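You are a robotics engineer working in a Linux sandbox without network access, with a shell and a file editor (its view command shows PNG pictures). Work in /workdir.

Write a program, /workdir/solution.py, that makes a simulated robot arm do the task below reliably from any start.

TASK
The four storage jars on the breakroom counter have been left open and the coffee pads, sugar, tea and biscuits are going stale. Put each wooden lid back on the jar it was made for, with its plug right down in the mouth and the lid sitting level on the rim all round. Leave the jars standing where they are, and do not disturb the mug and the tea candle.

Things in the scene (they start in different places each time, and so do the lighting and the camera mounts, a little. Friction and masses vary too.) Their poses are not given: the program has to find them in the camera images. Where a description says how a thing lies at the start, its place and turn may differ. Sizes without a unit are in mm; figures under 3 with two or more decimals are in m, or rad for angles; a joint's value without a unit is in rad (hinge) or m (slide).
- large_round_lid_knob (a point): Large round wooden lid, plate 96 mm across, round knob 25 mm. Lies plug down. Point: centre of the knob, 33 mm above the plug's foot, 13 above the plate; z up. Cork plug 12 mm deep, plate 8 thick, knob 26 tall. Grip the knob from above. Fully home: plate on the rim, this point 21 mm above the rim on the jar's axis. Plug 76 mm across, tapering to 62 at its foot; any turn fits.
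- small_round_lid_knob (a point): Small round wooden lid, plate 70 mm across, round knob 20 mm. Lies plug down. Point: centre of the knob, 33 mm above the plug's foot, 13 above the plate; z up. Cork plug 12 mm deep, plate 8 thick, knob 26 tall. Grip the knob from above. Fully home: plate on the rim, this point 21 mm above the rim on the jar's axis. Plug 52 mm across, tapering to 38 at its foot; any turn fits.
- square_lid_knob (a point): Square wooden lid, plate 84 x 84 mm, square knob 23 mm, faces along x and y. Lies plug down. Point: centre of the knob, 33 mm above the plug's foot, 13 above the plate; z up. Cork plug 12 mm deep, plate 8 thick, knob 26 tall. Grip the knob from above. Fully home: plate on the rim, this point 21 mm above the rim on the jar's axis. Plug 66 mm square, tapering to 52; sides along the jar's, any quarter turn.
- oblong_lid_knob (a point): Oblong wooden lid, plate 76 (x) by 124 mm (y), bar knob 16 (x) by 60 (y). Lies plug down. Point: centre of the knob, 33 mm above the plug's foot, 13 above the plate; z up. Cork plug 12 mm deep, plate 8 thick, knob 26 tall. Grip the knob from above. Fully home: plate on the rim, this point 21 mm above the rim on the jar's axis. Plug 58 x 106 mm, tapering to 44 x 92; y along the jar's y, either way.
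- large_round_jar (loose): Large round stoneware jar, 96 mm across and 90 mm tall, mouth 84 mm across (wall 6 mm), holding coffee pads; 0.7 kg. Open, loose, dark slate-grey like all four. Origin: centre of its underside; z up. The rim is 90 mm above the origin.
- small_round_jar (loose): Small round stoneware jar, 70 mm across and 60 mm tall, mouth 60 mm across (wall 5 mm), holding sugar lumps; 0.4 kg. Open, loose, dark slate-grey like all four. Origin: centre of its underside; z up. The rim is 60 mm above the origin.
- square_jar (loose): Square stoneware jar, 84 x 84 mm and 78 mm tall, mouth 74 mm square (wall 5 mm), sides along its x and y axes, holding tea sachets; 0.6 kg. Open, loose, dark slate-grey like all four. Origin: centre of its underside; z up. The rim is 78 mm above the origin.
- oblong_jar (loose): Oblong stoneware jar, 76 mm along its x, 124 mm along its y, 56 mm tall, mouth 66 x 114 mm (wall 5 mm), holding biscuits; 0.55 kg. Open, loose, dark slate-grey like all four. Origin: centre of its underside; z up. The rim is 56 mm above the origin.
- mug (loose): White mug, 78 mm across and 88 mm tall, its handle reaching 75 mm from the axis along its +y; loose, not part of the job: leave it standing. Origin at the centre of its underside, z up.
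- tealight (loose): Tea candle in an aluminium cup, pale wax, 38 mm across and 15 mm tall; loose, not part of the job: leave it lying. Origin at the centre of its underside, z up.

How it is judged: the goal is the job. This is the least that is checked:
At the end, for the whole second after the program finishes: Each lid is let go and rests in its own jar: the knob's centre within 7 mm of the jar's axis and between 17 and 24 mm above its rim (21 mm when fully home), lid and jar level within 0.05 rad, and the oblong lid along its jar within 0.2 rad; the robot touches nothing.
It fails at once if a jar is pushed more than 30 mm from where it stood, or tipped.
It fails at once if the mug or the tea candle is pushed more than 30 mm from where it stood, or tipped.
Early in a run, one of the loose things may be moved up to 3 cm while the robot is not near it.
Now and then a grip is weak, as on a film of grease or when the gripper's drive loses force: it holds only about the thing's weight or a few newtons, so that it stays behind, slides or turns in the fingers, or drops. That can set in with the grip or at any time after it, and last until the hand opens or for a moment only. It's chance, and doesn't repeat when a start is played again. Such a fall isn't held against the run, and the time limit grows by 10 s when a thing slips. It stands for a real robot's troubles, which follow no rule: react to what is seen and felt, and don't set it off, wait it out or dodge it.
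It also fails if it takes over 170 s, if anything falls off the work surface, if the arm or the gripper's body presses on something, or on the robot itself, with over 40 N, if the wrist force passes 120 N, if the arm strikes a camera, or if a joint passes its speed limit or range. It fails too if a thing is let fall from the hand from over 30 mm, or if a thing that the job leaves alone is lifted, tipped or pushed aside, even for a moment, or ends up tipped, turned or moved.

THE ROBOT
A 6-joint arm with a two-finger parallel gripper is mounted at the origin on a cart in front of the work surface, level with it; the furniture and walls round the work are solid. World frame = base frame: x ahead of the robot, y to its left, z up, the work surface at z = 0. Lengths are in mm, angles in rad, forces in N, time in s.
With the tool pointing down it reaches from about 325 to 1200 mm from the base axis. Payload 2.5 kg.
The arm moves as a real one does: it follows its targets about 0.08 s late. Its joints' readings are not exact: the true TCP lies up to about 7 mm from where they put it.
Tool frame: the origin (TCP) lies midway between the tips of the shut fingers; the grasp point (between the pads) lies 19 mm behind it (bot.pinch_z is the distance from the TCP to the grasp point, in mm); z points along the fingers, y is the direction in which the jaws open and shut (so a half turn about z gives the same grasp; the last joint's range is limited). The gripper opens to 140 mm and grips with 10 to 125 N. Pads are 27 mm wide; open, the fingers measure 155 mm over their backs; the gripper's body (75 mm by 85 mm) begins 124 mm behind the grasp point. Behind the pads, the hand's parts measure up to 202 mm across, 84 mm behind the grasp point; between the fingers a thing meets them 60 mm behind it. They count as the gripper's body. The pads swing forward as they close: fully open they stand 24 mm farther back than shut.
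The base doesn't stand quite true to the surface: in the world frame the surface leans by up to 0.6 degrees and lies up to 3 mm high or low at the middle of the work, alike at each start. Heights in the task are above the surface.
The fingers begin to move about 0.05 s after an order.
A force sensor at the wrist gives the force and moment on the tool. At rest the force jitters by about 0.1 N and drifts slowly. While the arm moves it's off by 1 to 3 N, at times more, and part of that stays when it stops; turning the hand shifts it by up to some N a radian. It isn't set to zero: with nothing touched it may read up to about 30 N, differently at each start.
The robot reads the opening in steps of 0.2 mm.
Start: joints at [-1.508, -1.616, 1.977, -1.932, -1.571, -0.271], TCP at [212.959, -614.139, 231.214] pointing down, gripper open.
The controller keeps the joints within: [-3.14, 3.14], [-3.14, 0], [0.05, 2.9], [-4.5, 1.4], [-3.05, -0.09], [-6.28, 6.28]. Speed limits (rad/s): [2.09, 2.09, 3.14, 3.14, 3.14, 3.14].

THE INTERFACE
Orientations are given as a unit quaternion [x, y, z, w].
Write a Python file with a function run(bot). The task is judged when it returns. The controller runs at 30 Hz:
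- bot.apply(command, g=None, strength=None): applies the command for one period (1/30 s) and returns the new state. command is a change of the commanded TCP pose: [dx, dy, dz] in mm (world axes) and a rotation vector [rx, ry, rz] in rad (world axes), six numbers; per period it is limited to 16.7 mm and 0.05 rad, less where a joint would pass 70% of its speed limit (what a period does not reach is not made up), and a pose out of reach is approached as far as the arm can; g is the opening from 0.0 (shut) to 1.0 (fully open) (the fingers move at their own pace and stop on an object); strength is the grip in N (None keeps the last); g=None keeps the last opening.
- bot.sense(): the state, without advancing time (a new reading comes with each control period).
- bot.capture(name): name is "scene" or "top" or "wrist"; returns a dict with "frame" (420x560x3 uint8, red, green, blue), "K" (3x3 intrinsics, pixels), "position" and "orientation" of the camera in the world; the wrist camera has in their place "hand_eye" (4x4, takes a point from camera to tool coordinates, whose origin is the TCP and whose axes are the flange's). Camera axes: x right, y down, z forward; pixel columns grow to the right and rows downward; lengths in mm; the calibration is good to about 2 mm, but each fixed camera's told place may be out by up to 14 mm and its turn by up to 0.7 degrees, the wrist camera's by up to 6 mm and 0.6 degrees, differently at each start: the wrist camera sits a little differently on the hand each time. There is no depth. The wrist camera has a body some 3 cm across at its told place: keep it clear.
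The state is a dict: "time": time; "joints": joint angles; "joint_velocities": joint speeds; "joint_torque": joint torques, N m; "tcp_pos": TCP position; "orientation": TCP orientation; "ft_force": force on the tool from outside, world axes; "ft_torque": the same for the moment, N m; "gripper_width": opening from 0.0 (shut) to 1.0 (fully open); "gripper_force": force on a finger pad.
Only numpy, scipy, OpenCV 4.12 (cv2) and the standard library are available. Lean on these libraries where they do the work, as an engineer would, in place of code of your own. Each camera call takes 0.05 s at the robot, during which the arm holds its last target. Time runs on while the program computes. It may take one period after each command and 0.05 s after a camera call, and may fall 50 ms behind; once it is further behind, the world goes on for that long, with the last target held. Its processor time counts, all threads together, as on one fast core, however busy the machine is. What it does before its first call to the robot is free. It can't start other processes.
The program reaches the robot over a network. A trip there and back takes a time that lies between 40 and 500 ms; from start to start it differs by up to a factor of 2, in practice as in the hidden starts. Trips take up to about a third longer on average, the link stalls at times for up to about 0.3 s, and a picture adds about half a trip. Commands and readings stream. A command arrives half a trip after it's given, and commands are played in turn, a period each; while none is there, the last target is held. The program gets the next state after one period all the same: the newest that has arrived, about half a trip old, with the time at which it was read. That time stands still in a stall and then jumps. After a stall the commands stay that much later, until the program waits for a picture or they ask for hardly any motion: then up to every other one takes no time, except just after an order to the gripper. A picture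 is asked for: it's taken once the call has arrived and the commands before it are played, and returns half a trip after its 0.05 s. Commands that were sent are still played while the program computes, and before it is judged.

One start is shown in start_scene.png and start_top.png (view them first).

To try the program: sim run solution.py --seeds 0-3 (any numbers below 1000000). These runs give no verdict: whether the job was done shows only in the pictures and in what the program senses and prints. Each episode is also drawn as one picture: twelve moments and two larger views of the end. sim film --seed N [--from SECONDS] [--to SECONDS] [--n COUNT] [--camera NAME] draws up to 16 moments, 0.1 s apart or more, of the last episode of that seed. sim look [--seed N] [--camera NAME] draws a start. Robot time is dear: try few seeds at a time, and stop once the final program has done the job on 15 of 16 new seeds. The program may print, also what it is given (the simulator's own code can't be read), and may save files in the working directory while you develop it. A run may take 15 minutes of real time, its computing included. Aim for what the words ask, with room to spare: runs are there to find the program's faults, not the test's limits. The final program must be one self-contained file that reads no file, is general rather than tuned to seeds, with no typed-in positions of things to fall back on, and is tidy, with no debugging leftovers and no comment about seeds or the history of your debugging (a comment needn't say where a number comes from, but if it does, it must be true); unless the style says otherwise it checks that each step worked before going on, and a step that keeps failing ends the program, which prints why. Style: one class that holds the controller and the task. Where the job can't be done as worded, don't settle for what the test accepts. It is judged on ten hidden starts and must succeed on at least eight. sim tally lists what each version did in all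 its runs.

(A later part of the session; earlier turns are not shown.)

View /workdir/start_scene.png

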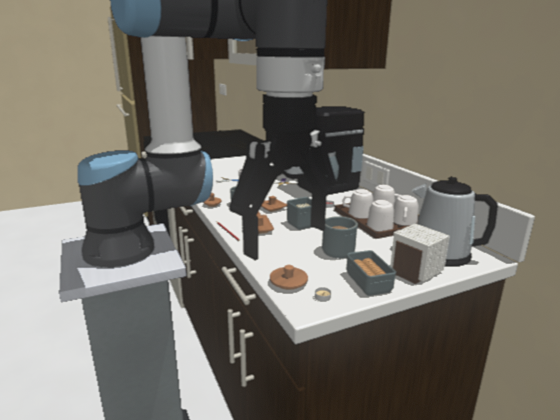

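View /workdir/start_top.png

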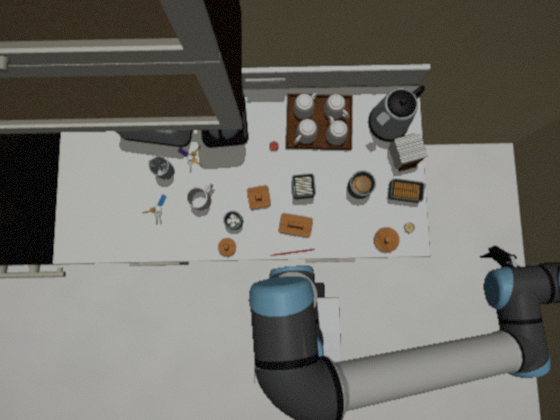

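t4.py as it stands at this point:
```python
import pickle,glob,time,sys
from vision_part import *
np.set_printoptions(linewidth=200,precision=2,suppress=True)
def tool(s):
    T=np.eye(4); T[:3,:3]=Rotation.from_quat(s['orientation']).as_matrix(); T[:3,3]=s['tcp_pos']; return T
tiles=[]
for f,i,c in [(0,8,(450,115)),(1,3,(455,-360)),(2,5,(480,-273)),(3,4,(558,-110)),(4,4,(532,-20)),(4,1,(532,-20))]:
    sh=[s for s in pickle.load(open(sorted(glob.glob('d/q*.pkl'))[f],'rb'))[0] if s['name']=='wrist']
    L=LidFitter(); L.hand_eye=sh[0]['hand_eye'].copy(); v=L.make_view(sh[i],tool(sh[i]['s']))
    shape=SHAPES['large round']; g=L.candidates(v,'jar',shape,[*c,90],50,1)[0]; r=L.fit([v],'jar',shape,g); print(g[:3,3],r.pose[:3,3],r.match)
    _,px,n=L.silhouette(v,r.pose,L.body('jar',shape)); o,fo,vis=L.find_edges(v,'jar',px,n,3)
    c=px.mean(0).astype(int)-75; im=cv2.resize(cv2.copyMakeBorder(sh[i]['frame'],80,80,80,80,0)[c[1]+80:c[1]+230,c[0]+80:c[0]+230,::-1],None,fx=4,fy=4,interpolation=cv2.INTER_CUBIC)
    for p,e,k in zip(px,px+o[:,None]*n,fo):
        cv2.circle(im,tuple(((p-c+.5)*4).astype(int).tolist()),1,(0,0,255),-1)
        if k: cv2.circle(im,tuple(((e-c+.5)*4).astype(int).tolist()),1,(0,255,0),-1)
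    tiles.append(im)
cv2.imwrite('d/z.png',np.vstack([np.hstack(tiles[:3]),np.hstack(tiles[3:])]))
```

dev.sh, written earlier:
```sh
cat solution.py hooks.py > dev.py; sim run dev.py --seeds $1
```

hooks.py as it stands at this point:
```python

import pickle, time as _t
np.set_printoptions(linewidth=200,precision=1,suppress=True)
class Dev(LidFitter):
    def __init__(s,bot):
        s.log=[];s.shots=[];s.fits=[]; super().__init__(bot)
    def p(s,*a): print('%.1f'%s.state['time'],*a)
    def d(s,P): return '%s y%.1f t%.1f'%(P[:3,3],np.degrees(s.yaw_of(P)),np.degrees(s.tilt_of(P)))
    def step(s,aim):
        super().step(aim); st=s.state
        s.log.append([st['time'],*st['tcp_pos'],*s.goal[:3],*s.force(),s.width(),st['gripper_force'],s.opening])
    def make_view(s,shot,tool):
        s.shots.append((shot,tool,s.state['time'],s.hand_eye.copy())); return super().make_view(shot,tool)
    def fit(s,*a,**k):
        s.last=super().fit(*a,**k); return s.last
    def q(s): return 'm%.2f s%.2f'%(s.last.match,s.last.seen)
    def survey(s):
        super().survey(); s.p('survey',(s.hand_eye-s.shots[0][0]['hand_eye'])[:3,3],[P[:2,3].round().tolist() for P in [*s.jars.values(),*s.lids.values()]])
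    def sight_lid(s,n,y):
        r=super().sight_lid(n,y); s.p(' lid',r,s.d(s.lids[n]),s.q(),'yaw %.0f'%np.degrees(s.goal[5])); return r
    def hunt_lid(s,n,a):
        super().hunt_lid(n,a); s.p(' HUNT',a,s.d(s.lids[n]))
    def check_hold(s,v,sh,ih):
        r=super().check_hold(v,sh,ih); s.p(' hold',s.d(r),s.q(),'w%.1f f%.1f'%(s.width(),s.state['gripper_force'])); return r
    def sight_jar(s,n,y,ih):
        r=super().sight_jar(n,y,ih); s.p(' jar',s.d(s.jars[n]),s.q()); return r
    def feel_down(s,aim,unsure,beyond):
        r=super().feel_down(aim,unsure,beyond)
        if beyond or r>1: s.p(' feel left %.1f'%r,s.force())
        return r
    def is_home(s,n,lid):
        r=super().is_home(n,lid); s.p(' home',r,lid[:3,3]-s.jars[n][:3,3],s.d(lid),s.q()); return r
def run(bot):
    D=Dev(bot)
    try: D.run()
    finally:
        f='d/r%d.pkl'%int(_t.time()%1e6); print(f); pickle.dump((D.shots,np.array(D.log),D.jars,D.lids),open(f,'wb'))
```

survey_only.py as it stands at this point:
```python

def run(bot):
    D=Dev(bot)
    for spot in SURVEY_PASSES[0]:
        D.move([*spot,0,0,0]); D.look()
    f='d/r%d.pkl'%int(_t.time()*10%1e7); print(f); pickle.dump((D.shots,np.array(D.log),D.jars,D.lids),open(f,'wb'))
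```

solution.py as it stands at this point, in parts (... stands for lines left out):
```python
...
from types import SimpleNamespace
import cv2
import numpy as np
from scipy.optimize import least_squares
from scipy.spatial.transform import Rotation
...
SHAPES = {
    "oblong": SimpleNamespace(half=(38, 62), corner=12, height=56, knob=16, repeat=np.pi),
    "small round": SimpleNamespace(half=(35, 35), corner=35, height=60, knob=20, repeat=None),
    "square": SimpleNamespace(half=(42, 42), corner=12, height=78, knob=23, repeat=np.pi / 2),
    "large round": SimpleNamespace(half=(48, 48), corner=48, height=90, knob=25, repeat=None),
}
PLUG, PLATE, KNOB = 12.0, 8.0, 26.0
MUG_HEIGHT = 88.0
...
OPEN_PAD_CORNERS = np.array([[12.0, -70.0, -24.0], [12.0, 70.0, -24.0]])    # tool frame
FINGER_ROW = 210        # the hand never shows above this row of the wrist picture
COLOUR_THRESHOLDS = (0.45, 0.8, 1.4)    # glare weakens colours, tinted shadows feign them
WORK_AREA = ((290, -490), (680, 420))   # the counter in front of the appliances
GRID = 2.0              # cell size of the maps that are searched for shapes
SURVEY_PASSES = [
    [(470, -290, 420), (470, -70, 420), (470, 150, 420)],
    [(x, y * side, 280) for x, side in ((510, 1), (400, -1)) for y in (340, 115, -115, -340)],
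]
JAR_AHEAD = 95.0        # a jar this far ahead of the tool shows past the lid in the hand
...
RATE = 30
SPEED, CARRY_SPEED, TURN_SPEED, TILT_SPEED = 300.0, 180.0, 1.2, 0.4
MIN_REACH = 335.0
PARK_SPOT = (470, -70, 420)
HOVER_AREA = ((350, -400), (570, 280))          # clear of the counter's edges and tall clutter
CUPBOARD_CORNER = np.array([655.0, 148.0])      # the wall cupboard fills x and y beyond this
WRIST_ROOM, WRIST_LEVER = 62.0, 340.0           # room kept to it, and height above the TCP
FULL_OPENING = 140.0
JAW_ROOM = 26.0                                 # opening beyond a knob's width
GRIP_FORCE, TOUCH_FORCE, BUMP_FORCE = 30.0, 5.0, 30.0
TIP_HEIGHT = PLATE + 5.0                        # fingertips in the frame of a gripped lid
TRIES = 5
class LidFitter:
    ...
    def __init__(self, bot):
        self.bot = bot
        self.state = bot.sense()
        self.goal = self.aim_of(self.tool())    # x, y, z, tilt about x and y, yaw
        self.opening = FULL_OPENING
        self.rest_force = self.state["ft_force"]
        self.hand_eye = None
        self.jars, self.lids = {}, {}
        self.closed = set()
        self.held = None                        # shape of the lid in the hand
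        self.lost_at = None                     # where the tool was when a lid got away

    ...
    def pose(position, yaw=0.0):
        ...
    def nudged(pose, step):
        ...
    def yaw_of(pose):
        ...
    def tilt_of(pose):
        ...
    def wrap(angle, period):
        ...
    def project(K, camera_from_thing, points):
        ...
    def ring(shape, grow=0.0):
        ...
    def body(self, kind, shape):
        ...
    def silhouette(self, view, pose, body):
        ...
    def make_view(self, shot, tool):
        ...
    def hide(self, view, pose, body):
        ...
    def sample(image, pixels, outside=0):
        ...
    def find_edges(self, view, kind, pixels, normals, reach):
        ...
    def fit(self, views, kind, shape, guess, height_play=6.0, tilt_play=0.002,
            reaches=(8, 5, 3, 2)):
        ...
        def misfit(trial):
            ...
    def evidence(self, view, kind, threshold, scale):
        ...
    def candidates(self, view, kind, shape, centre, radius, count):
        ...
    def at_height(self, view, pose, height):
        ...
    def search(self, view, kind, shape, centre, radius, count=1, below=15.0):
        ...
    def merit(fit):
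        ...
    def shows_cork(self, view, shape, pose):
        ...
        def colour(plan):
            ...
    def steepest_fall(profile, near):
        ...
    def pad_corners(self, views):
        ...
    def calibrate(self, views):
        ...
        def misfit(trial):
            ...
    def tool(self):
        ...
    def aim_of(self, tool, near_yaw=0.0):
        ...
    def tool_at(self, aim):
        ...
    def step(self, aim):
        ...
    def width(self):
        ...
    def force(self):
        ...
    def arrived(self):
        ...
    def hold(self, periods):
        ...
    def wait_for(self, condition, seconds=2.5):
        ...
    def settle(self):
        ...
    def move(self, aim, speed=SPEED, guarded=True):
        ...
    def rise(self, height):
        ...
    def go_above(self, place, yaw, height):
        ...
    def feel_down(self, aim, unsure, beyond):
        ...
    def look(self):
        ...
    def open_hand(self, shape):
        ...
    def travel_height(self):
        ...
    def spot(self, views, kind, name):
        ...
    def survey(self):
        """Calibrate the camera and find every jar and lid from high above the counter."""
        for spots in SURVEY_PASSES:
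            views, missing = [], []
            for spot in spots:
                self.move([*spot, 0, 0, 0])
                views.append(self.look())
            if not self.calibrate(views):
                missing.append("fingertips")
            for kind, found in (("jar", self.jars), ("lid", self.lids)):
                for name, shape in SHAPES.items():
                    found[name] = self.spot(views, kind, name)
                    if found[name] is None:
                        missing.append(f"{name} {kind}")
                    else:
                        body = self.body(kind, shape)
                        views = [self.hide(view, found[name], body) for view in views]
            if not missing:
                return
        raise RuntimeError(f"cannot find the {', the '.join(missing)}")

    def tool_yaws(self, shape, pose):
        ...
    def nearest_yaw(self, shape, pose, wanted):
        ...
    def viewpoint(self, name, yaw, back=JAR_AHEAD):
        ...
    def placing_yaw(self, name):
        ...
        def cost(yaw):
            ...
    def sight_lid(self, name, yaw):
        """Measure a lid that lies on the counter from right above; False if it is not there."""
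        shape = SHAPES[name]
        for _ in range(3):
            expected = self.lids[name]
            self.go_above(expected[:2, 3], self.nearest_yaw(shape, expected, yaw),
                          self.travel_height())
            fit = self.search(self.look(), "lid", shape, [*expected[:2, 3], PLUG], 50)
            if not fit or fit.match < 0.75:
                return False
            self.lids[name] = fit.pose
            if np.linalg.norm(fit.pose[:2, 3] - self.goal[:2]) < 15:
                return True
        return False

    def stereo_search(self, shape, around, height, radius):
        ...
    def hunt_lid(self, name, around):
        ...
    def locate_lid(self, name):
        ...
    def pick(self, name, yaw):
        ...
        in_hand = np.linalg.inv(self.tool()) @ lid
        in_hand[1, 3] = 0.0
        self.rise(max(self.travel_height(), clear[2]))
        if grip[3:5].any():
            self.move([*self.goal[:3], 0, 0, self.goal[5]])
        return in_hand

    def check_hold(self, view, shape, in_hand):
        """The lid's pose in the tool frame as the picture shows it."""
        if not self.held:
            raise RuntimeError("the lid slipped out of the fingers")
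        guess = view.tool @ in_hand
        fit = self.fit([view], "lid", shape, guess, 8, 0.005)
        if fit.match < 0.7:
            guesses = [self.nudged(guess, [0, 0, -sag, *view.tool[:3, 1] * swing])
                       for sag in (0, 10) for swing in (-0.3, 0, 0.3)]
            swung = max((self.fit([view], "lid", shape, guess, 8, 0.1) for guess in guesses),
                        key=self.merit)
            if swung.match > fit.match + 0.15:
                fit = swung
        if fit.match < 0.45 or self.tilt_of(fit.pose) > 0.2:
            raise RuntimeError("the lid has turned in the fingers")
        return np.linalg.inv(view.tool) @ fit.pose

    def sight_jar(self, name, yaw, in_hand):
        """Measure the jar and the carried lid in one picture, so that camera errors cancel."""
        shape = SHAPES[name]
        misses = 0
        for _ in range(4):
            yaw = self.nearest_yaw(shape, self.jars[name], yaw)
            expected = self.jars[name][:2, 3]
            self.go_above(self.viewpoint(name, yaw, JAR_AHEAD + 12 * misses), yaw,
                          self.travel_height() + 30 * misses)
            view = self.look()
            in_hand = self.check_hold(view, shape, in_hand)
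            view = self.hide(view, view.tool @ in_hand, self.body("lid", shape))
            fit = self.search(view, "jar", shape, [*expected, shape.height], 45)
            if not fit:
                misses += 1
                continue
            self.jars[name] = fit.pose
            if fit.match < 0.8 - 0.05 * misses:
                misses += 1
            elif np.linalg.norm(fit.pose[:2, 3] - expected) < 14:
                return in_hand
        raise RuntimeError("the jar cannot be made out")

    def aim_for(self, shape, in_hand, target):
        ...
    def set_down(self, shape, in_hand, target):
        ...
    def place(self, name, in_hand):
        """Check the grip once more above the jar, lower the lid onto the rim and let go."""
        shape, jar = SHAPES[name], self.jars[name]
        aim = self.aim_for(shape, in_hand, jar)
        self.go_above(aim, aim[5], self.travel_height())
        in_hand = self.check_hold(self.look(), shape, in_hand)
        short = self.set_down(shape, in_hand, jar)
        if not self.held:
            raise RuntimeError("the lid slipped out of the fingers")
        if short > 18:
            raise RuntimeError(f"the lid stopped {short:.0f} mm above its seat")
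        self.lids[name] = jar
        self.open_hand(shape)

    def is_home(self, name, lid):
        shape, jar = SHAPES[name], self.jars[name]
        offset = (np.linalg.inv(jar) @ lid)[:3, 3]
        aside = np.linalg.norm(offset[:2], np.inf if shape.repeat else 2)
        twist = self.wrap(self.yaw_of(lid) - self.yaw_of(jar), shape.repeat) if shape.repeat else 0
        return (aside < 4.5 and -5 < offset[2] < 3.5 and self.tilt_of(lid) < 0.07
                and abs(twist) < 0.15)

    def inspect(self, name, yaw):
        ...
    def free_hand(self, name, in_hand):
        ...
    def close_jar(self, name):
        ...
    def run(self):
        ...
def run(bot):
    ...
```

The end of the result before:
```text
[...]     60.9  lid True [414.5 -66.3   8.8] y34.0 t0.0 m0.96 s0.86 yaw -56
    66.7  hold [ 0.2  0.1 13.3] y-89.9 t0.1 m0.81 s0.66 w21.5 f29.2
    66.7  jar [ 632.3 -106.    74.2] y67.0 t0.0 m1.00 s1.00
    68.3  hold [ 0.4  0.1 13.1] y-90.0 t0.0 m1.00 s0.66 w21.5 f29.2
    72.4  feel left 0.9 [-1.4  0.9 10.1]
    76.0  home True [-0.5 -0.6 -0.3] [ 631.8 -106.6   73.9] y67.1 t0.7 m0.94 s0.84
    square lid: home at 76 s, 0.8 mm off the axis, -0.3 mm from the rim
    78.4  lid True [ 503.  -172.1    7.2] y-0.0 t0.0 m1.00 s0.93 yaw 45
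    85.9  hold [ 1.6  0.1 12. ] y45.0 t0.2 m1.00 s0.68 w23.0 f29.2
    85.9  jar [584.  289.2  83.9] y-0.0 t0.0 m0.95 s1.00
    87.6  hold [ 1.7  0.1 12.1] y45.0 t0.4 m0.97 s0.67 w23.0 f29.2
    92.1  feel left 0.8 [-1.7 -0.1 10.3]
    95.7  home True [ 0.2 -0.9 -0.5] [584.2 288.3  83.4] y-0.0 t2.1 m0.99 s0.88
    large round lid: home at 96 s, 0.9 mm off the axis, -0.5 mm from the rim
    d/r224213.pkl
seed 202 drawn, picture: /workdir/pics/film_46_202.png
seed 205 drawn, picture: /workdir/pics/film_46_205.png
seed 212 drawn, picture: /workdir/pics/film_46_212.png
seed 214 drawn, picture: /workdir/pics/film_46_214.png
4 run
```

```bash
cd /workdir; python3 - <<'E'
s=open('solution.py').read()
def rep(a,b):
    global s
    assert a in s,a
    s=s.replace(a,b)
rep("def check_hold(self, view, shape, in_hand):","def check_hold(self, view, shape, in_hand, least_match):")
rep("fit.match < 0.45 or","fit.match < least_match or")
rep("            in_hand = self.check_hold(view, shape, in_hand)\n","            # Wood on the counter behind the lid may hide much of its outline here.\n            in_hand = self.check_hold(view, shape, in_hand, 0.3)\n")
rep("self.check_hold(self.look(), shape, in_hand)","self.check_hold(self.look(), shape, in_hand, 0.5)")
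open('solution.py','w').write(s)
E
awk 'length>100' solution.py; sed -n 22,52p solution.py; sed -n 305,470p solution.py; sim run solution.py --seeds 300-307
```

```text
PLUG, PLATE, KNOB = 12.0, 8.0, 26.0
MUG_HEIGHT = 88.0

# Camera
OPEN_PAD_CORNERS = np.array([[12.0, -70.0, -24.0], [12.0, 70.0, -24.0]])    # tool frame
FINGER_ROW = 210        # the hand never shows above this row of the wrist picture
COLOUR_THRESHOLDS = (0.45, 0.8, 1.4)    # glare weakens colours, tinted shadows feign them
WORK_AREA = ((290, -490), (680, 420))   # the counter in front of the appliances
GRID = 2.0              # cell size of the maps that are searched for shapes
SURVEY_PASSES = [
    [(470, -290, 420), (470, -70, 420), (470, 150, 420)],
    [(x, y * side, 280) for x, side in ((510, 1), (400, -1)) for y in (340, 115, -115, -340)],
]
JAR_AHEAD = 95.0        # a jar this far ahead of the tool shows past the lid in the hand

# Arm and hand
RATE = 30
SPEED, CARRY_SPEED, TURN_SPEED, TILT_SPEED = 300.0, 180.0, 1.2, 0.4
MIN_REACH = 335.0
PARK_SPOT = (470, -70, 420)
HOVER_AREA = ((350, -400), (570, 280))          # clear of the counter's edges and tall clutter
CUPBOARD_CORNER = np.array([655.0, 148.0])      # the wall cupboard fills x and y beyond this
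WRIST_ROOM, WRIST_LEVER = 62.0, 340.0           # room kept to it, and height above the TCP
FULL_OPENING = 140.0
JAW_ROOM = 26.0                                 # opening beyond a knob's width
GRIP_FORCE, TOUCH_FORCE, BUMP_FORCE = 30.0, 5.0, 30.0
TIP_HEIGHT = PLATE + 5.0                        # fingertips in the frame of a gripped lid
TRIES = 5


class LidFitter:
        middle = np.vstack([self.ring(shape) * share for share in (0.15, 0.3, 0.45)])
        return colour(middle) < 0.85 * colour(self.ring(shape, -4.0))

    @staticmethod
    def steepest_fall(profile, near):
        """The centre of a profile's fall within ten samples of `near`."""
        at = np.arange(len(profile) - 1) + 0.5
        fall = np.maximum(-np.diff(profile), 0) ** 2 * (abs(at - near) < 10) + 1e-12
        return np.average(at, weights=fall)

    def pad_corners(self, views):
        """Pixels of the open pads' inner front corners, which stand still in all views."""
        image = np.max([view.brightness for view in views], axis=0)
        told = self.project(views[0].K, np.linalg.inv(self.hand_eye), OPEN_PAD_CORNERS)
        corners = []
        for (col, row), outwards in zip(told, np.sign(told[:, 0] - told[:, 0].mean())):
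            cols = col + outwards * np.arange(-25, 25, 0.25)
            rows = row + np.arange(-25, 35, 0.25)
            patch = self.sample(image, np.dstack(np.meshgrid(cols, rows)))
            dark = (patch < np.percentile(patch, 3) + 0.14).astype(np.uint8)
            dark = cv2.morphologyEx(dark, cv2.MORPH_OPEN, np.ones((24, 24), np.uint8))
            tip = np.argmax(dark.any(axis=1))
            face = np.argmax(dark[tip + 12:tip + 28].mean(axis=0) > 0.5)
            across = self.steepest_fall(patch[tip + 8:tip + 28].mean(axis=0), face)
            down = self.steepest_fall(patch[:, face + 8:face + 32].mean(axis=1), tip)
            corners.append([cols[0] + outwards * across / 4, rows[0] + down / 4])
        return np.array(corners)

    def calibrate(self, views):
        """Correct the camera's mounting so that the pads appear where they are, if it can."""
        corners = self.pad_corners(views)
        play = np.array([2.5, 2.5, 2.5, 0.004, 0.004, 0.004])

        def misfit(trial):
            from_tool = np.linalg.inv(self.nudged(self.hand_eye, trial * play))
            error = self.project(views[0].K, from_tool, OPEN_PAD_CORNERS) - corners
            return np.append(error.ravel() / 0.3, trial)

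        step = least_squares(misfit, np.zeros(6)).x
        if abs(step).max() > 3.5:
            return False
        self.hand_eye = self.nudged(self.hand_eye, step * play)
        for view in views:
            view.from_world = np.linalg.inv(view.tool @ self.hand_eye)
        return True

    # ---------------------------------------------------------------- controller

    def tool(self):
        """The tool's pose as last read."""
        pose = self.pose(self.state["tcp_pos"])
        pose[:3, :3] = Rotation.from_quat(self.state["orientation"]).as_matrix()
        return pose

    def aim_of(self, tool, near_yaw=0.0):
        """A tool pose as x, y, z, tilt about x and y, and the yaw nearest to `near_yaw`."""
        axis = np.cross([0, 0, -1], tool[:3, 2])
        tilt = axis / np.sinc(self.tilt_of(tool) / np.pi)
        yaw = self.yaw_of(self.nudged(tool, [0, 0, 0, *-tilt]))
        return np.array([*tool[:3, 3], *tilt[:2], near_yaw + self.wrap(yaw - near_yaw, 2 * np.pi)])

    def tool_at(self, aim):
        """The tool pose for an aim, leaning the wrist away from the cupboard where needed."""
        away = np.minimum(aim[:2] - CUPBOARD_CORNER, -1e-6)
        gap = np.linalg.norm(away)
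        lean = np.cross([0, 0, 1], [*away / gap, 0]) * max(0.0, WRIST_ROOM - gap) / WRIST_LEVER
        down = self.pose(aim[:3], aim[5]) @ np.diag([1.0, -1.0, -1.0, 1.0])
        return self.nudged(down, [0, 0, 0, *(aim[3:5] + lean[:2]), 0])

    def step(self, aim):
        """Command one control period."""
        old, new = self.tool_at(self.goal), self.tool_at(aim)
        turn = Rotation.from_matrix(new[:3, :3] @ old[:3, :3].T).as_rotvec()
        self.state = self.bot.apply([*(new[:3, 3] - old[:3, 3]), *turn],
                                    g=self.opening / FULL_OPENING, strength=GRIP_FORCE)
        self.goal = np.array(aim, float)
        if self.held and self.width() < self.held.knob - 6:
            self.held, self.lost_at = None, self.state["tcp_pos"].copy()

    def width(self):
        return self.state["gripper_width"] * FULL_OPENING

    def force(self):
        return self.state["ft_force"] - self.rest_force

    def arrived(self):
        return (np.linalg.norm(self.state["tcp_pos"] - self.goal[:3]) < 0.3
                and abs(self.state["joint_velocities"]).max() < 0.01)

    def hold(self, periods):
        for _ in range(periods):
            self.step(self.goal)

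    def wait_for(self, condition, seconds=2.5):
        for _ in range(int(seconds * RATE)):
            if condition():
                return True
            self.step(self.goal)
        return False

    def settle(self):
        """Wait for the arm to reach its goal, making up for motion that it left out."""
        for _ in range(3):
            if self.wait_for(self.arrived):
                return
            goal, self.goal = self.goal, self.aim_of(self.tool(), self.goal[5])
            self.move(goal, SPEED / 3)
        raise RuntimeError(f"the arm does not reach {self.goal[:3].round()}")

    def move(self, aim, speed=SPEED, guarded=True):
        """Move smoothly in a line, skirting the base; back off if the hand bumps something."""
        start = self.goal
        change = np.array(aim, float) - start
        cruise = max(np.linalg.norm(change[:3]) / speed, abs(change[5]) / TURN_SPEED,
                     np.linalg.norm(change[3:5]) / TILT_SPEED, 0.02)
        periods = int((cruise + min(0.35, cruise + 0.1)) * RATE) + 1
        ramp = min(0.35 * RATE, periods / 2)
        ticks = np.arange(periods) + 0.5
        pace = np.sin(np.pi / 2 * np.minimum(1, np.minimum(ticks, ticks[::-1]) / ramp)) ** 2
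        for share in np.cumsum(pace) / pace.sum():
            point = start + share * change
            point[:2] *= max(1.0, MIN_REACH / np.linalg.norm(point[:2]))
            self.step(point)
            if guarded and np.linalg.norm(self.force()) > BUMP_FORCE:
                where = self.state["tcp_pos"]
                back = min(1.0, (np.linalg.norm(point[:3] - where) + 10)
                           / (np.linalg.norm(point[:3] - start[:3]) + 1e-6))
                self.move(point + back * (start - point), speed, guarded=False)
                raise RuntimeError(f"the hand bumped into something at {where.round()}")

    def rise(self, height):
        if height > self.goal[2]:
            self.move([*self.goal[:2], height, *self.goal[3:]], SPEED / 2, guarded=False)

    def go_above(self, place, yaw, height):
        self.rise(min(height, self.travel_height()))
        self.move([*place[:2], height, 0, 0, yaw], CARRY_SPEED if self.held else SPEED)

    def feel_down(self, aim, unsure, beyond):
        """Descend to `aim`, and at most `beyond` past it; return the distance left at a touch.

        The readings come late, so the command is kept only a little ahead of them, and
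        least of all within `unsure` of the aim. Stops early if a held lid gets away.
        """
        start, held = self.goal, self.held
        self.rest_force = self.state["ft_force"]
        length = np.linalg.norm(aim[:3] - start[:3])
        heading = (aim - start) / length
        sent = 0.0
        for _ in range(20 * RATE):
            reached = (self.state["tcp_pos"] - start[:3]) @ heading[:3]
            left = length - reached
            touched = -self.force() @ heading[:3] > TOUCH_FORCE * (1 if left < 3 * unsure else 2)
            if touched or self.held is not held:
                self.step(start + heading * max(reached, sent - 8))
                return left
            if left < 0.2 - beyond:
                return left
            lead = np.clip(left - unsure, 1.0, 8.0 if held else 25.0)
            sent = max(sent, min(sent + 3.0, reached + lead, length + beyond))
            self.step(start + heading * sent)
        raise RuntimeError("the arm does not follow its descent")

    def look(self):
        """A wrist picture taken with the arm at rest."""
        self.hold(7)
seed 300: ran (125.96 s, 4.88 s of it while the program computed)
  peaks (forces smoothed over 0.04 s; joint_speed as a share of its limit): {'wrist_N': 13.94, 'joint_speed': 0.42}
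  printed:
    oblong lid: home at 50 s, 0.7 mm off the axis, -0.2 mm from the rim
    small round lid: home at 73 s, 0.8 mm off the axis, +0.2 mm from the rim
    square lid: home at 92 s, 0.6 mm off the axis, -0.2 mm from the rim
    large round lid: the lid slipped out of the fingers
    large round lid: home at 122 s, 0.8 mm off the axis, -0.6 mm from the rim
seed 301: ran (114.05 s, 5.17 s of it while the program computed)
  peaks (forces smoothed over 0.04 s; joint_speed as a share of its limit): {'wrist_N': 11.09, 'joint_speed': 0.54}
  printed:
    oblong lid: home at 42 s, 0.4 mm off the axis, -1.0 mm from the rim
    small round lid: the lid slipped out of the fingers
    small round lid: home at 65 s, 0.5 mm off the axis, +0.1 mm from the rim
    square lid: the lid slipped out of the fingers
    square lid: home at 91 s, 0.3 mm off the axis, -0.3 mm from the rim
    large round lid: home at 110 s, 0.5 mm off the axis, -0.5 mm from the rim
seed 302: ran (85.72 s, 1.58 s of it while the program computed)
  peaks (forces smoothed over 0.04 s; joint_speed as a share of its limit): {'wrist_N': 12.73, 'joint_speed': 0.55}
  printed:
    oblong lid: home at 27 s, 0.9 mm off the axis, -0.7 mm from the rim
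    small round lid: home at 45 s, 1.0 mm off the axis, +0.0 mm from the rim
    square lid: home at 64 s, 0.7 mm off the axis, -0.7 mm from the rim
    large round lid: home at 82 s, 0.7 mm off the axis, -0.7 mm from the rim
seed 303: ran (110.33 s, 5.07 s of it while the program computed)
  peaks (forces smoothed over 0.04 s; joint_speed as a share of its limit): {'wrist_N': 5.34, 'joint_speed': 0.49}
  printed:
    oblong lid: the lid does not sit home
    oblong lid: the lid does not sit home
    oblong lid: the lid does not sit home
    oblong lid: the lid does not sit home
    oblong lid: the lid slipped out of the fingers
    Stopped: the oblong lid failed 5 times, last because the lid slipped out of the fingers
seed 304: ran (89.88 s, 1.6 s of it while the program computed)
  peaks (forces smoothed over 0.04 s; joint_speed as a share of its limit): {'wrist_N': 12.86, 'joint_speed': 0.43}
  printed:
    oblong lid: home at 29 s, 0.8 mm off the axis, +1.8 mm from the rim
    small round lid: home at 48 s, 0.9 mm off the axis, -0.3 mm from the rim
    square lid: home at 66 s, 0.8 mm off the axis, +0.1 mm from the rim
    large round lid: home at 86 s, 0.6 mm off the axis, -0.6 mm from the rim
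seed 305: ran (98.45 s, 1.95 s of it while the program computed)
  peaks (forces smoothed over 0.04 s; joint_speed as a share of its limit): {'wrist_N': 12.6, 'joint_speed': 0.4}
  printed:
    oblong lid: home at 30 s, 0.9 mm off the axis, -0.3 mm from the rim
    small round lid: home at 52 s, 0.6 mm off the axis, -0.4 mm from the rim
    square lid: home at 74 s, 0.7 mm off the axis, -0.7 mm from the rim
    large round lid: home at 95 s, 0.4 mm off the axis, -0.7 mm from the rim
seed 306: ran (104.07 s, 2.58 s of it while the program computed)
  peaks (forces smoothed over 0.04 s; joint_speed as a share of its limit): {'wrist_N': 13.17, 'joint_speed': 0.52}
  printed:
    oblong lid: the lid does not sit home
    oblong lid: home at 46 s, 0.9 mm off the axis, -1.0 mm from the rim
    small round lid: home at 65 s, 1.2 mm off the axis, -0.4 mm from the rim
    square lid: home at 81 s, 0.8 mm off the axis, -0.8 mm from the rim
    large round lid: home at 101 s, 0.7 mm off the axis, -1.2 mm from the rim
seed 307: ran (88.23 s, 1.56 s of it while the program computed)
  peaks (forces smoothed over 0.04 s; joint_speed as a share of its limit): {'wrist_N': 13.82, 'joint_speed': 0.44}
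  printed:
    oblong lid: home at 27 s, 0.7 mm off the axis, -0.5 mm from the rim
    small round lid: home at 46 s, 0.6 mm off the axis, +0.1 mm from the rim
    square lid: home at 64 s, 0.3 mm off the axis, -0.0 mm from the rim
    large round lid: home at 85 s, 0.5 mm off the axis, -0.7 mm from the rim
seed 300 drawn, picture: /workdir/pics/film_54_300.png
seed 301 drawn, picture: /workdir/pics/film_54_301.png
seed 302 drawn, picture: /workdir/pics/film_54_302.png
seed 303 drawn, picture: /workdir/pics/film_54_303.png
seed 304 drawn, picture: /workdir/pics/film_54_304.png
seed 305 drawn, picture: /workdir/pics/film_54_305.png
seed 306 drawn, picture: /workdir/pics/film_54_306.png
seed 307 drawn, picture: /workdir/pics/film_54_307.png
8 run
```

```bash
cd /workdir; mv d/r*.pkl d/old; sed -i "s/def check_hold(s,v,sh,ih):/def check_hold(s,v,sh,ih,m):/; s/check_hold(v,sh,ih);/check_hold(v,sh,ih,m);/; s/%int(_t.time()%1e6)/%np.random.default_rng().integers(1e8)/" hooks.py
(cat solution.py hooks.py; printf "\nTRIES=1\n_cj=Dev.close_jar\ndef _one(s,n):\n    _cj(s,n); raise RuntimeError('one only')\nDev.close_jar=_one\n") > one.py; sim run one.py --seeds 303,306
cat solution.py hooks.py survey_only.py | sed "s/%int(_t.time()\*10%1e7)/%np.random.default_rng().integers(1e8)/" > sv.py; sim run sv.py --seeds 300,301 | grep -E "pkl"
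```

View /workdir/pics/film_54_303.png

```text
seed 303: ran (31.04 s, 1.81 s of it while the program computed)
  peaks (forces smoothed over 0.04 s; joint_speed as a share of its limit): {'wrist_N': 5.29, 'joint_speed': 0.49}
  printed:
    6.1 survey [-4.3 -2.4  0.3] [[522.0, 291.0], [592.0, -325.0], [483.0, -437.0], [617.0, -172.0], [438.0, -103.0], [413.0, 158.0], [494.0, -209.0], [516.0, 29.0]]
    10.5  lid True [ 436.9 -103.2    8.9] y25.9 t0.0 m0.98 s0.84 yaw 116
    17.5  hold [-0.1 -0.2 12.8] y90.0 t0.1 m0.73 s0.62 w14.6 f29.7
    17.5  jar [519.  292.3  58. ] y120.1 t0.0 m0.83 s0.69
    19.2  hold [-0.  -0.2 12.9] y90.0 t0.1 m0.97 s0.62 w14.6 f29.7
    25.9  feel left -5.8 [-0.2 -0.   1.5]
    29.5  home False [ 0.4 -0.4 -6.8] [519.4 291.8  51.2] y120.3 t0.7 m0.96 s0.84
    oblong lid: the lid does not sit home
    Stopped: the oblong lid failed 1 times, last because the lid does not sit home
    d/r61167377.pkl
seed 306: ran (28.24 s, 1.89 s of it while the program computed)
  peaks (forces smoothed over 0.04 s; joint_speed as a share of its limit): {'wrist_N': 4.71, 'joint_speed': 0.45}
  printed:
    5.9 survey [ 0.3 -1.9 -1.2] [[563.0, 228.0], [592.0, -256.0], [580.0, 54.0], [450.0, -325.0], [444.0, 72.0], [368.0, 296.0], [437.0, -166.0], [532.0, -82.0]]
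    10.2  lid True [443.4  73.7   8.2] y11.1 t0.0 m0.96 s0.78 yaw 101
    15.9  hold [ 0.1  0.  13. ] y90.0 t0.1 m0.78 s0.62 w14.6 f29.9
    15.9  jar [559.9 230.4  61.9] y124.3 t0.0 m0.85 s0.70
    17.6  hold [ 0.3 -0.  12.9] y90.0 t0.1 m0.98 s0.62 w14.6 f29.9
    23.4  feel left -5.8 [ 0.3  0.  -0.1]
    26.7  home False [  0.3  -0.6 -10. ] [560.2 229.8  51.8] y124.5 t0.4 m0.99 s0.85
    oblong lid: the lid does not sit home
    Stopped: the oblong lid failed 1 times, last because the lid does not sit home
    d/r15870607.pkl
seed 303 drawn, picture: /workdir/pics/film_56_303.png
seed 306 drawn, picture: /workdir/pics/film_56_306.png
2 run
    d/r73910264.pkl
    d/r61028877.pkl
```

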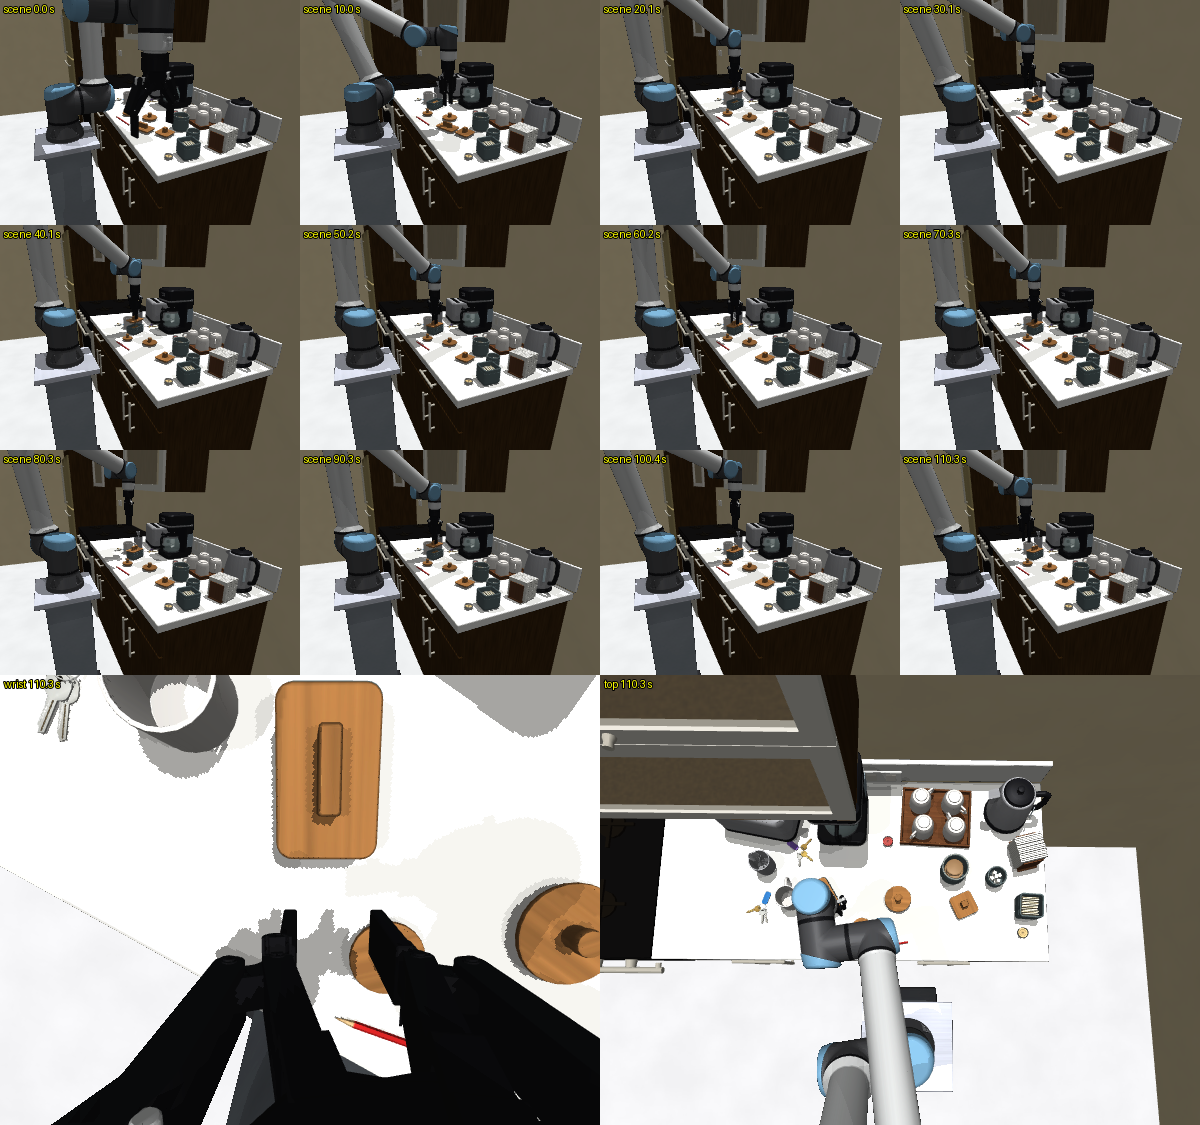

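```bash
cd /workdir; python3 replay.py d/r73910264.pkl d/r61028877.pkl; cat > t4.py <<'E'
import pickle,glob,time,sys
from solution import *
np.set_printoptions(linewidth=200,precision=2,suppress=True)
tiles=[]; L=LidFitter.__new__(LidFitter)
for f in ('d/r61167377.pkl','d/r15870607.pkl'):
    sh,_,J,_=pickle.load(open(f,'rb')); s=sh[4]; L.hand_eye=s[3]; v=L.make_view(s[0],s[1]); shape=SHAPES['oblong']
    _,px,n=L.silhouette(v,J['oblong'],L.body('jar',shape)); o,fo,vis=L.find_edges(v,'jar',px,n,3)
    c=np.array([225,0]); im=cv2.resize(s[0]['frame'][:170,225:395,::-1],None,fx=5,fy=5,interpolation=cv2.INTER_CUBIC)
    for p,e,k in zip(px,px+o[:,None]*n,fo):
        cv2.circle(im,tuple(((p-c+.5)*5).astype(int).tolist()),1,(0,0,255),-1)
        if k: cv2.circle(im,tuple(((e-c+.5)*5).astype(int).tolist()),1,(0,255,0),-1)
    tiles.append(im)
    print(s[0]['frame'][80,240:266].T); print(v.colour['jar'][80,240:266])
top=np.hstack(tiles)
rows=[np.hstack([s[0]['frame'][:300,:,::-1] for s in pickle.load(open(f,'rb'))[0]]) for f in ('d/r73910264.pkl','d/r61028877.pkl')]
cv2.imwrite('d/z.png',np.vstack([top[:,:1680]]+rows))
E
python3 t4.py
```

View /workdir/d/z.png

```text
d/r73910264.pkl
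   jar oblong [ 465. -359.] ['[ 465. -359.] 1.00/1.00 dz-1']
   jar small round [584.  72.] ['[584.  72.] 0.97/1.00 dz-5', '[585.  73.] 0.94/1.00 dz-4']
   jar square [481. -69.] ['[481. -71.] 0.81/1.00 dz-1', '[481. -69.] 0.98/1.00 dz-2', '[482. -70.] 0.95/1.00 dz-6']
   jar large round None ['[ 551. -248.] 0.61/1.00 dz-1']
   lid oblong [362. 308.] ['[362. 308.] 1.00/0.78 dz-5']
   lid small round [ 330. -380.] ['[ 330. -380.] 0.99/1.00 dz-7']
   lid square [ 419. -203.] ['[ 419. -203.] 1.00/1.00 dz-3', '[ 419. -202.] 1.00/1.00 dz-3']
   lid large round [478.  63.] ['[478.  63.] 1.00/1.00 dz-8', '[478.  64.] 0.99/1.00 dz-6']
d/r61028877.pkl
   jar oblong [594.   4.] ['[593.   3.] 0.58/1.00 dz-1', '[594.   4.] 0.88/1.00 dz-3']
   jar small round [ 574. -119.] ['[ 574. -120.] 0.68/1.00 dz-4', '[ 574. -119.] 1.00/1.00 dz-1']
   jar square [ 554. -358.] ['[ 554. -358.] 0.98/1.00 dz-1']
   jar large round None ['[470. 275.] 0.61/1.00 dz-28']
   lid oblong [ 399. -139.] ['[ 398. -139.] 0.99/0.99 dz-5', '[ 399. -139.] 1.00/1.00 dz-1']
   lid small round [469. -21.] ['[469. -21.] 0.98/1.00 dz-3', '[470. -20.] 0.98/1.00 dz-8']
   lid square [401. 131.] ['[400. 131.] 0.99/0.85 dz-8', '[401. 131.] 1.00/1.00 dz-1']
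   lid large round [ 466. -269.] ['[ 466. -269.] 0.99/1.00 dz-2', '[ 466. -269.] 0.99/1.00 dz-6']
[[178 184 183 185 185 181 183 183 185 181 186 184 180 145  97  60  46  53  85  66  46  37  23  16  20  40]
 [178 184 182 184 184 180 183 181 182 179 185 180 178 145  99  66  60  68  97  79  57  45  28  20  21  28]
 [173 179 177 180 180 175 178 177 179 177 180 176 173 141  93  64  57  70  98  77  56  48  28  18  16  10]]
[ 0.    0.    0.    0.    0.    0.    0.   -0.   -0.   -0.   -0.   -0.    0.    0.04  0.37  1.31  2.25  2.77  2.49  2.59  2.56  2.79  3.04  2.78  0.97  0.  ]
[[208 208 206 206 208 205 205 206 208 208 201 169 124 105  73  52  76  84  62  50  37  20  23  24  44  36]
 [207 210 206 206 204 205 205 205 206 208 198 166 120 101  75  63  88  97  72  61  47  26  25  31  48  39]
 [194 193 193 191 191 191 191 188 194 193 187 153 110  91  69  58  84  92  68  58  43  25  22  30  47  39]]
[ 0.    0.    0.   -0.   -0.    0.    0.    0.   -0.   -0.   -0.   -0.04 -0.25 -0.2   0.68  1.6   2.02  1.99  1.93  2.35  2.87  3.03  2.73  2.47  1.81  0.91]
```

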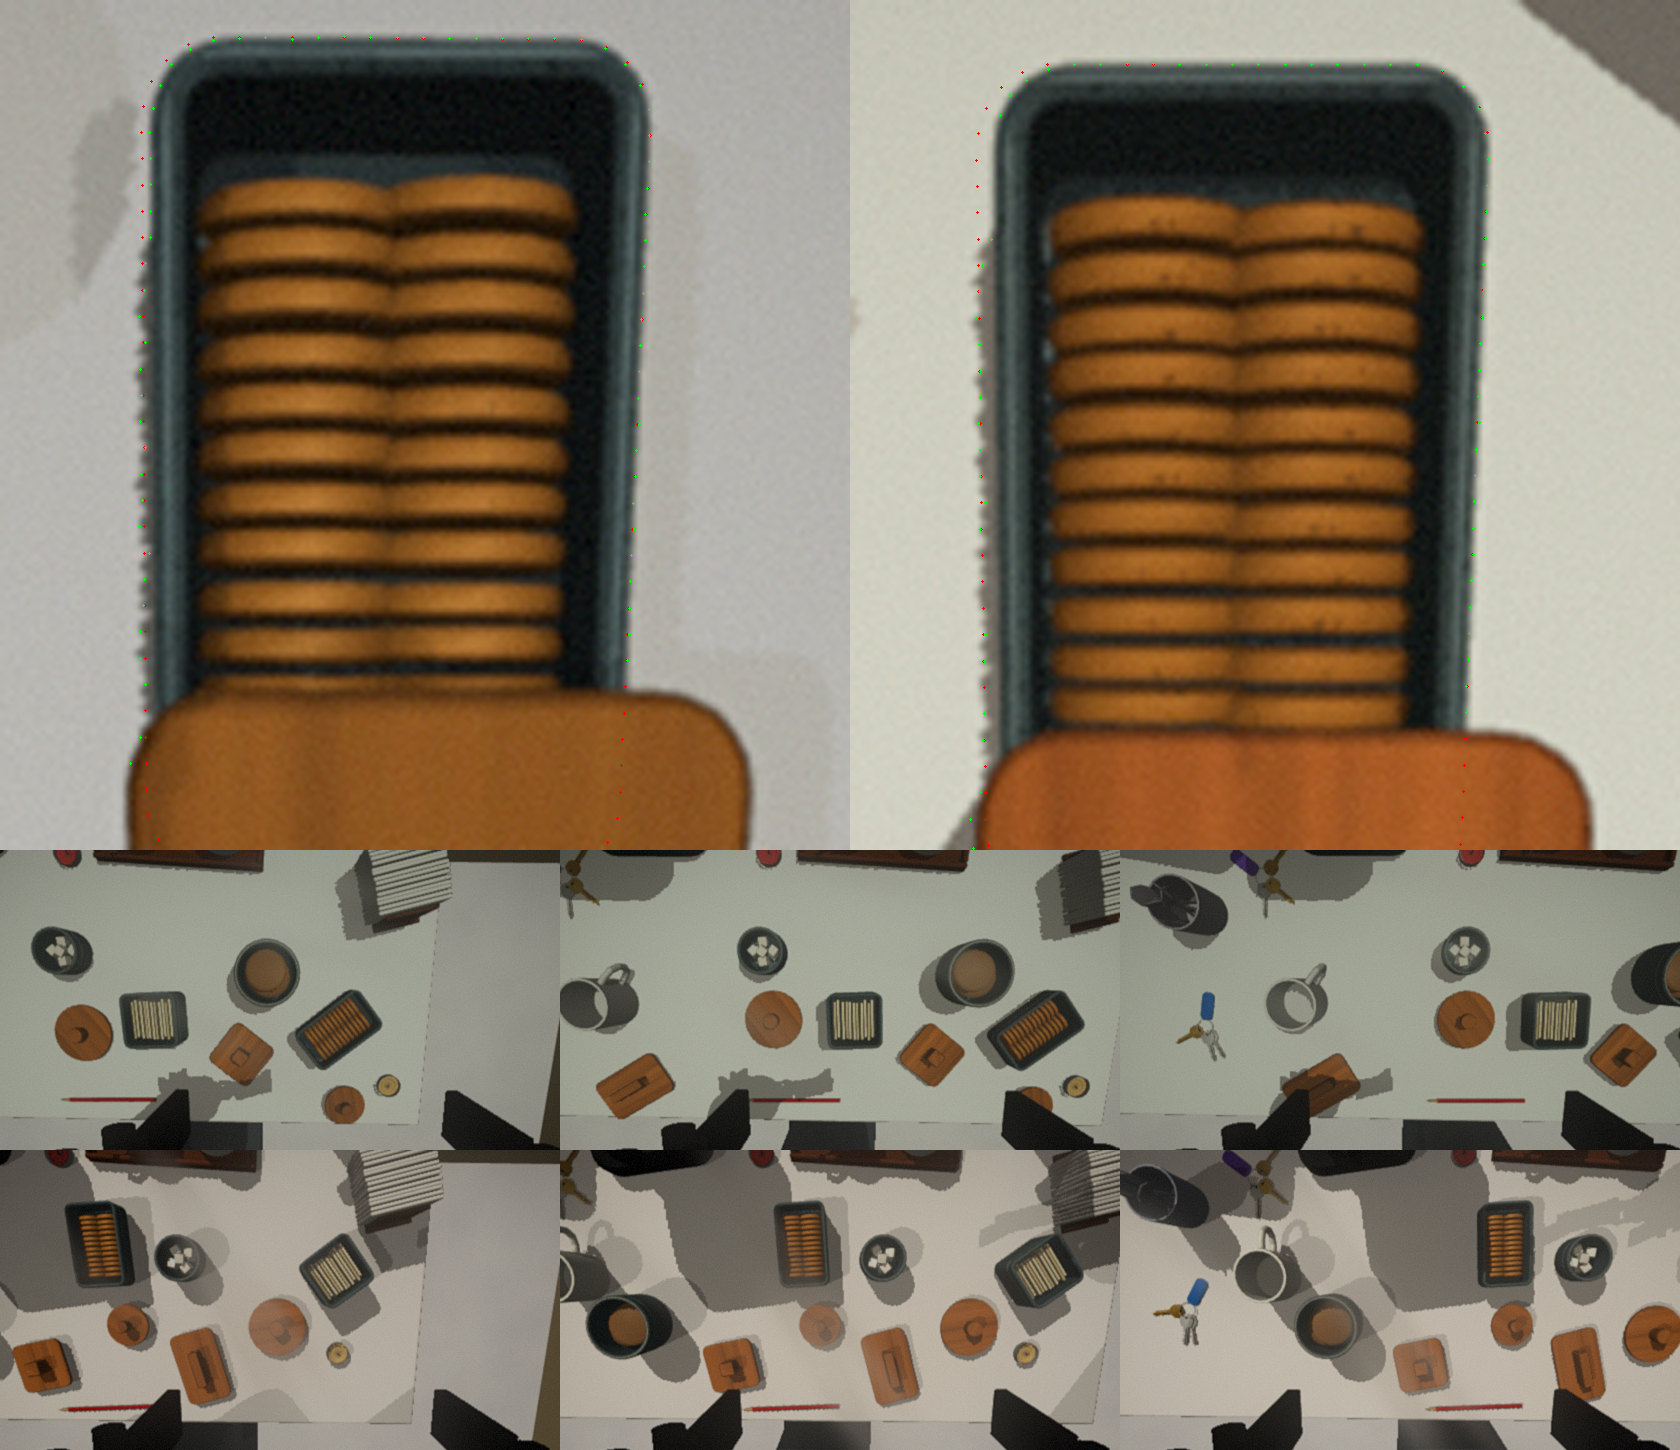

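```bash
cd /workdir; python3 - <<'E'
s=open('solution.py').read()
def rep(a,b):
    global s
    assert a in s,a
    s=s.replace(a,b)
rep('''        self.closed = set()
''','''        self.closed = set()
        self.counter_levels = []                # as measured under the lids
''')
rep('''            if np.linalg.norm(fit.pose[:2, 3] - self.goal[:2]) < 15:
''','''            if np.linalg.norm(fit.pose[:2, 3] - self.goal[:2]) < 15:
                self.counter_levels.append(fit.pose[2, 3] - PLUG)
''')
rep('''    def sight_jar(''','''    def on_counter(self, view, shape, pose):
        """A jar's pose refitted to stand on the counter; a thin shadow makes it seem taller."""
        if not self.counter_levels:
            return pose
        rim = np.mean(self.counter_levels) + shape.height
        guess = self.at_height(view, pose, np.clip(pose[2, 3], rim - 2, rim + 2))
        return self.fit([view], "jar", shape, guess, height_play=0.02, reaches=(3, 2, 2)).pose

    def sight_jar(''')
rep('''            self.jars[name] = fit.pose
''','''            self.jars[name] = self.on_counter(view, shape, fit.pose)
''')
rep("-5 < offset[2] < 3.5","-7 < offset[2] < 3.5")
rep('''                    found[name] = self.spot(views, kind, name)
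                    if found[name] is None:
                        missing.append(f"{name} {kind}")
                    else:
                        body = self.body(kind, shape)
                        views = [self.hide(view, found[name], body) for view in views]
''','''                    pose = self.spot(views, kind, name)
                    if pose is not None:
                        found[name] = pose
                        views = [self.hide(view, pose, self.body(kind, shape)) for view in views]
                    elif name not in found:
                        missing.append(f"{name} {kind}")
''')
open('solution.py','w').write(s)
E
awk 'length>100' solution.py; sh dev.sh 300,301,303,306 | grep -vE "hold|drawn| lid True|lid: home"
```

```text
seed 300: ran (128.2 s, 5.01 s of it while the program computed)
  peaks (forces smoothed over 0.04 s; joint_speed as a share of its limit): {'wrist_N': 12.34, 'joint_speed': 0.42}
  printed:
    23.4 survey [-0.1 -2.9  0.6] [[466.0, -358.0], [583.0, 72.0], [481.0, -68.0], [549.0, -245.0], [362.0, 311.0], [331.0, -379.0], [419.0, -201.0], [479.0, 65.0]]
    37.7  jar [ 464.9 -356.7   53.2] y38.1 t0.0 m0.96 s0.70
    45.9  feel left 0.4 [-0.1  0.5  4.9]
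    49.8  home True [-0.8 -0.1  0.7] [ 464.1 -356.8   53.9] y38.2 t1.7 m0.95 s0.86
    60.8  jar [585.7  75.1  54.8] y-0.0 t0.0 m0.93 s1.00
    68.5  feel left 0.6 [-1.   0.4  8.5]
    72.5  home True [ 0.7 -0.3  0.2] [586.5  74.8  55. ] y-0.0 t1.3 m0.98 s0.93
    square lid: the lid slipped out of the fingers
    90.3  jar [480.8 -67.2  74.9] y2.2 t0.0 m1.00 s1.00
    100.3  feel left -5.5 [-0.3  1.1  6.1]
    104.1  home True [-0.4 -0.7 -0.5] [480.4 -68.   74.4] y2.2 t1.3 m0.98 s0.86
    113.8  jar [ 551.6 -246.4   86.8] y0.0 t0.0 m0.99 s1.00
    120.8  feel left 0.0 [-0.5  0.6  5.3]
    124.7  home True [ 0.1 -0.8 -0.5] [ 551.7 -247.2   86.3] y0.0 t1.0 m0.99 s0.89
    d/r41518388.pkl
seed 301: ran (97.68 s, 5.12 s of it while the program computed)
  peaks (forces smoothed over 0.04 s; joint_speed as a share of its limit): {'wrist_N': 11.75, 'joint_speed': 0.54}
  printed:
    21.3 survey [ 0.2  1.6 -1.5] [[594.0, 4.0], [575.0, -118.0], [555.0, -357.0], [475.0, 275.0], [399.0, -139.0], [470.0, -20.0], [401.0, 131.0], [454.0, -259.0]]
    33.1  jar [593.9   3.4  53.2] y93.2 t0.0 m0.91 s0.69
    39.0  feel left 0.2 [-0.9  0.   7.4]
    42.4  home True [-0.  -0.4 -0.7] [593.8   3.   52.6] y93.2 t0.7 m0.87 s0.94
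    48.5  jar [ 574.9 -119.9   55.7] y-0.0 t0.0 m1.00 s1.00
    54.2  feel left 0.6 [-1.   0.4  8.6]
    57.6  home True [ 0.2 -0.4  0.2] [ 575.1 -120.3   55.9] y0.0 t1.1 m0.93 s1.00
    66.9  jar [ 555.9 -358.4   76.3] y36.1 t0.0 m0.82 s1.00
    71.8  feel left 0.4 [-0.4  0.8  7.3]
    75.1  home True [ 0.1 -0.5 -0.4] [ 556.  -358.9   75.9] y36.0 t0.6 m0.90 s0.92
    85.1  jar [472.8 275.8  85.7] y0.0 t0.0 m0.88 s0.95
    90.7  feel left -0.5 [-0.8 -0.2  7.7]
    94.0  home True [ 0.5 -0.1 -0.6] [473.3 275.7  85. ] y0.0 t1.1 m0.94 s0.98
    d/r65716949.pkl
seed 303: ran (99.59 s, 1.88 s of it while the program computed)
  peaks (forces smoothed over 0.04 s; joint_speed as a share of its limit): {'wrist_N': 12.12, 'joint_speed': 0.59}
  printed:
    6.1 survey [-4.3 -2.4  0.3] [[522.0, 291.0], [592.0, -325.0], [483.0, -437.0], [617.0, -172.0], [438.0, -103.0], [413.0, 158.0], [494.0, -209.0], [516.0, 29.0]]
    oblong lid: the lid slipped out of the fingers
    29.0  jar [520.1 291.8  54.6] y120.1 t0.0 m0.64 s0.64
    36.8  feel left -2.7 [-1.   0.   6.3]
    40.3  home True [ 0.8 -0.4 -3.5] [520.8 291.4  51.1] y120.4 t1.5 m0.97 s0.84
    49.6  jar [ 592.6 -325.    56.9] y0.0 t0.0 m0.98 s1.00
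    56.5  feel left -0.8 [-0.2  0.9  5.7]
    60.1  home True [ 0.6 -0.4 -0.9] [ 593.2 -325.4   56. ] y0.0 t1.8 m0.96 s0.91
    68.0  jar [ 483.2 -436.8   75.7] y86.1 t0.1 m0.99 s1.00
    73.6  feel left 0.2 [-0.5  0.8  5.1]
    77.0  home True [ 0.1 -0.5  0.3] [ 483.3 -437.3   76. ] y86.2 t1.4 m0.98 s0.85
    86.2  jar [ 616.8 -171.9   87.3] y-0.0 t0.0 m0.96 s1.00
    92.8  feel left -1.1 [-0.7  0.6  5.9]
    96.3  home True [ 0.5 -0.4 -1.5] [ 617.3 -172.3   85.8] y0.0 t1.5 m0.97 s0.89
    d/r50175005.pkl
seed 306: ran (84.06 s, 1.87 s of it while the program computed)
  peaks (forces smoothed over 0.04 s; joint_speed as a share of its limit): {'wrist_N': 11.19, 'joint_speed': 0.5}
  printed:
    5.9 survey [ 0.3 -1.9 -1.2] [[563.0, 228.0], [592.0, -256.0], [580.0, 54.0], [450.0, -325.0], [444.0, 72.0], [368.0, 296.0], [437.0, -166.0], [532.0, -82.0]]
    15.9  jar [562.5 230.4  54.3] y124.3 t0.0 m0.99 s0.71
    22.7  feel left -2.3 [-1.   0.2  6.7]
    26.1  home True [ 0.5 -1.  -3.2] [562.9 229.4  51.1] y124.5 t1.3 m0.89 s0.84
    35.7  jar [ 591.7 -254.    56. ] y-0.0 t0.0 m0.88 s1.00
    41.7  feel left -0.2 [-0.8  0.7  9.2]
    45.1  home True [ 0.5 -1.  -0.3] [ 592.1 -255.    55.7] y0.0 t2.3 m0.97 s0.92
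    52.7  jar [580.1  57.7  74.2] y31.4 t0.1 m0.97 s1.00
    57.8  feel left 0.3 [-1.   0.3  6.8]
    61.0  home True [ 0.3 -0.8 -0.7] [580.4  57.   73.5] y31.7 t1.3 m0.99 s0.85
    70.4  jar [ 449.5 -323.2   87. ] y0.0 t0.0 m0.97 s1.00
    77.2  feel left -3.6 [-0.6  0.7  6.4]
    80.6  home True [ 0.1 -0.9 -1. ] [ 449.6 -324.1   86. ] y0.0 t1.5 m0.99 s0.88
    d/r43830828.pkl
4 run
```

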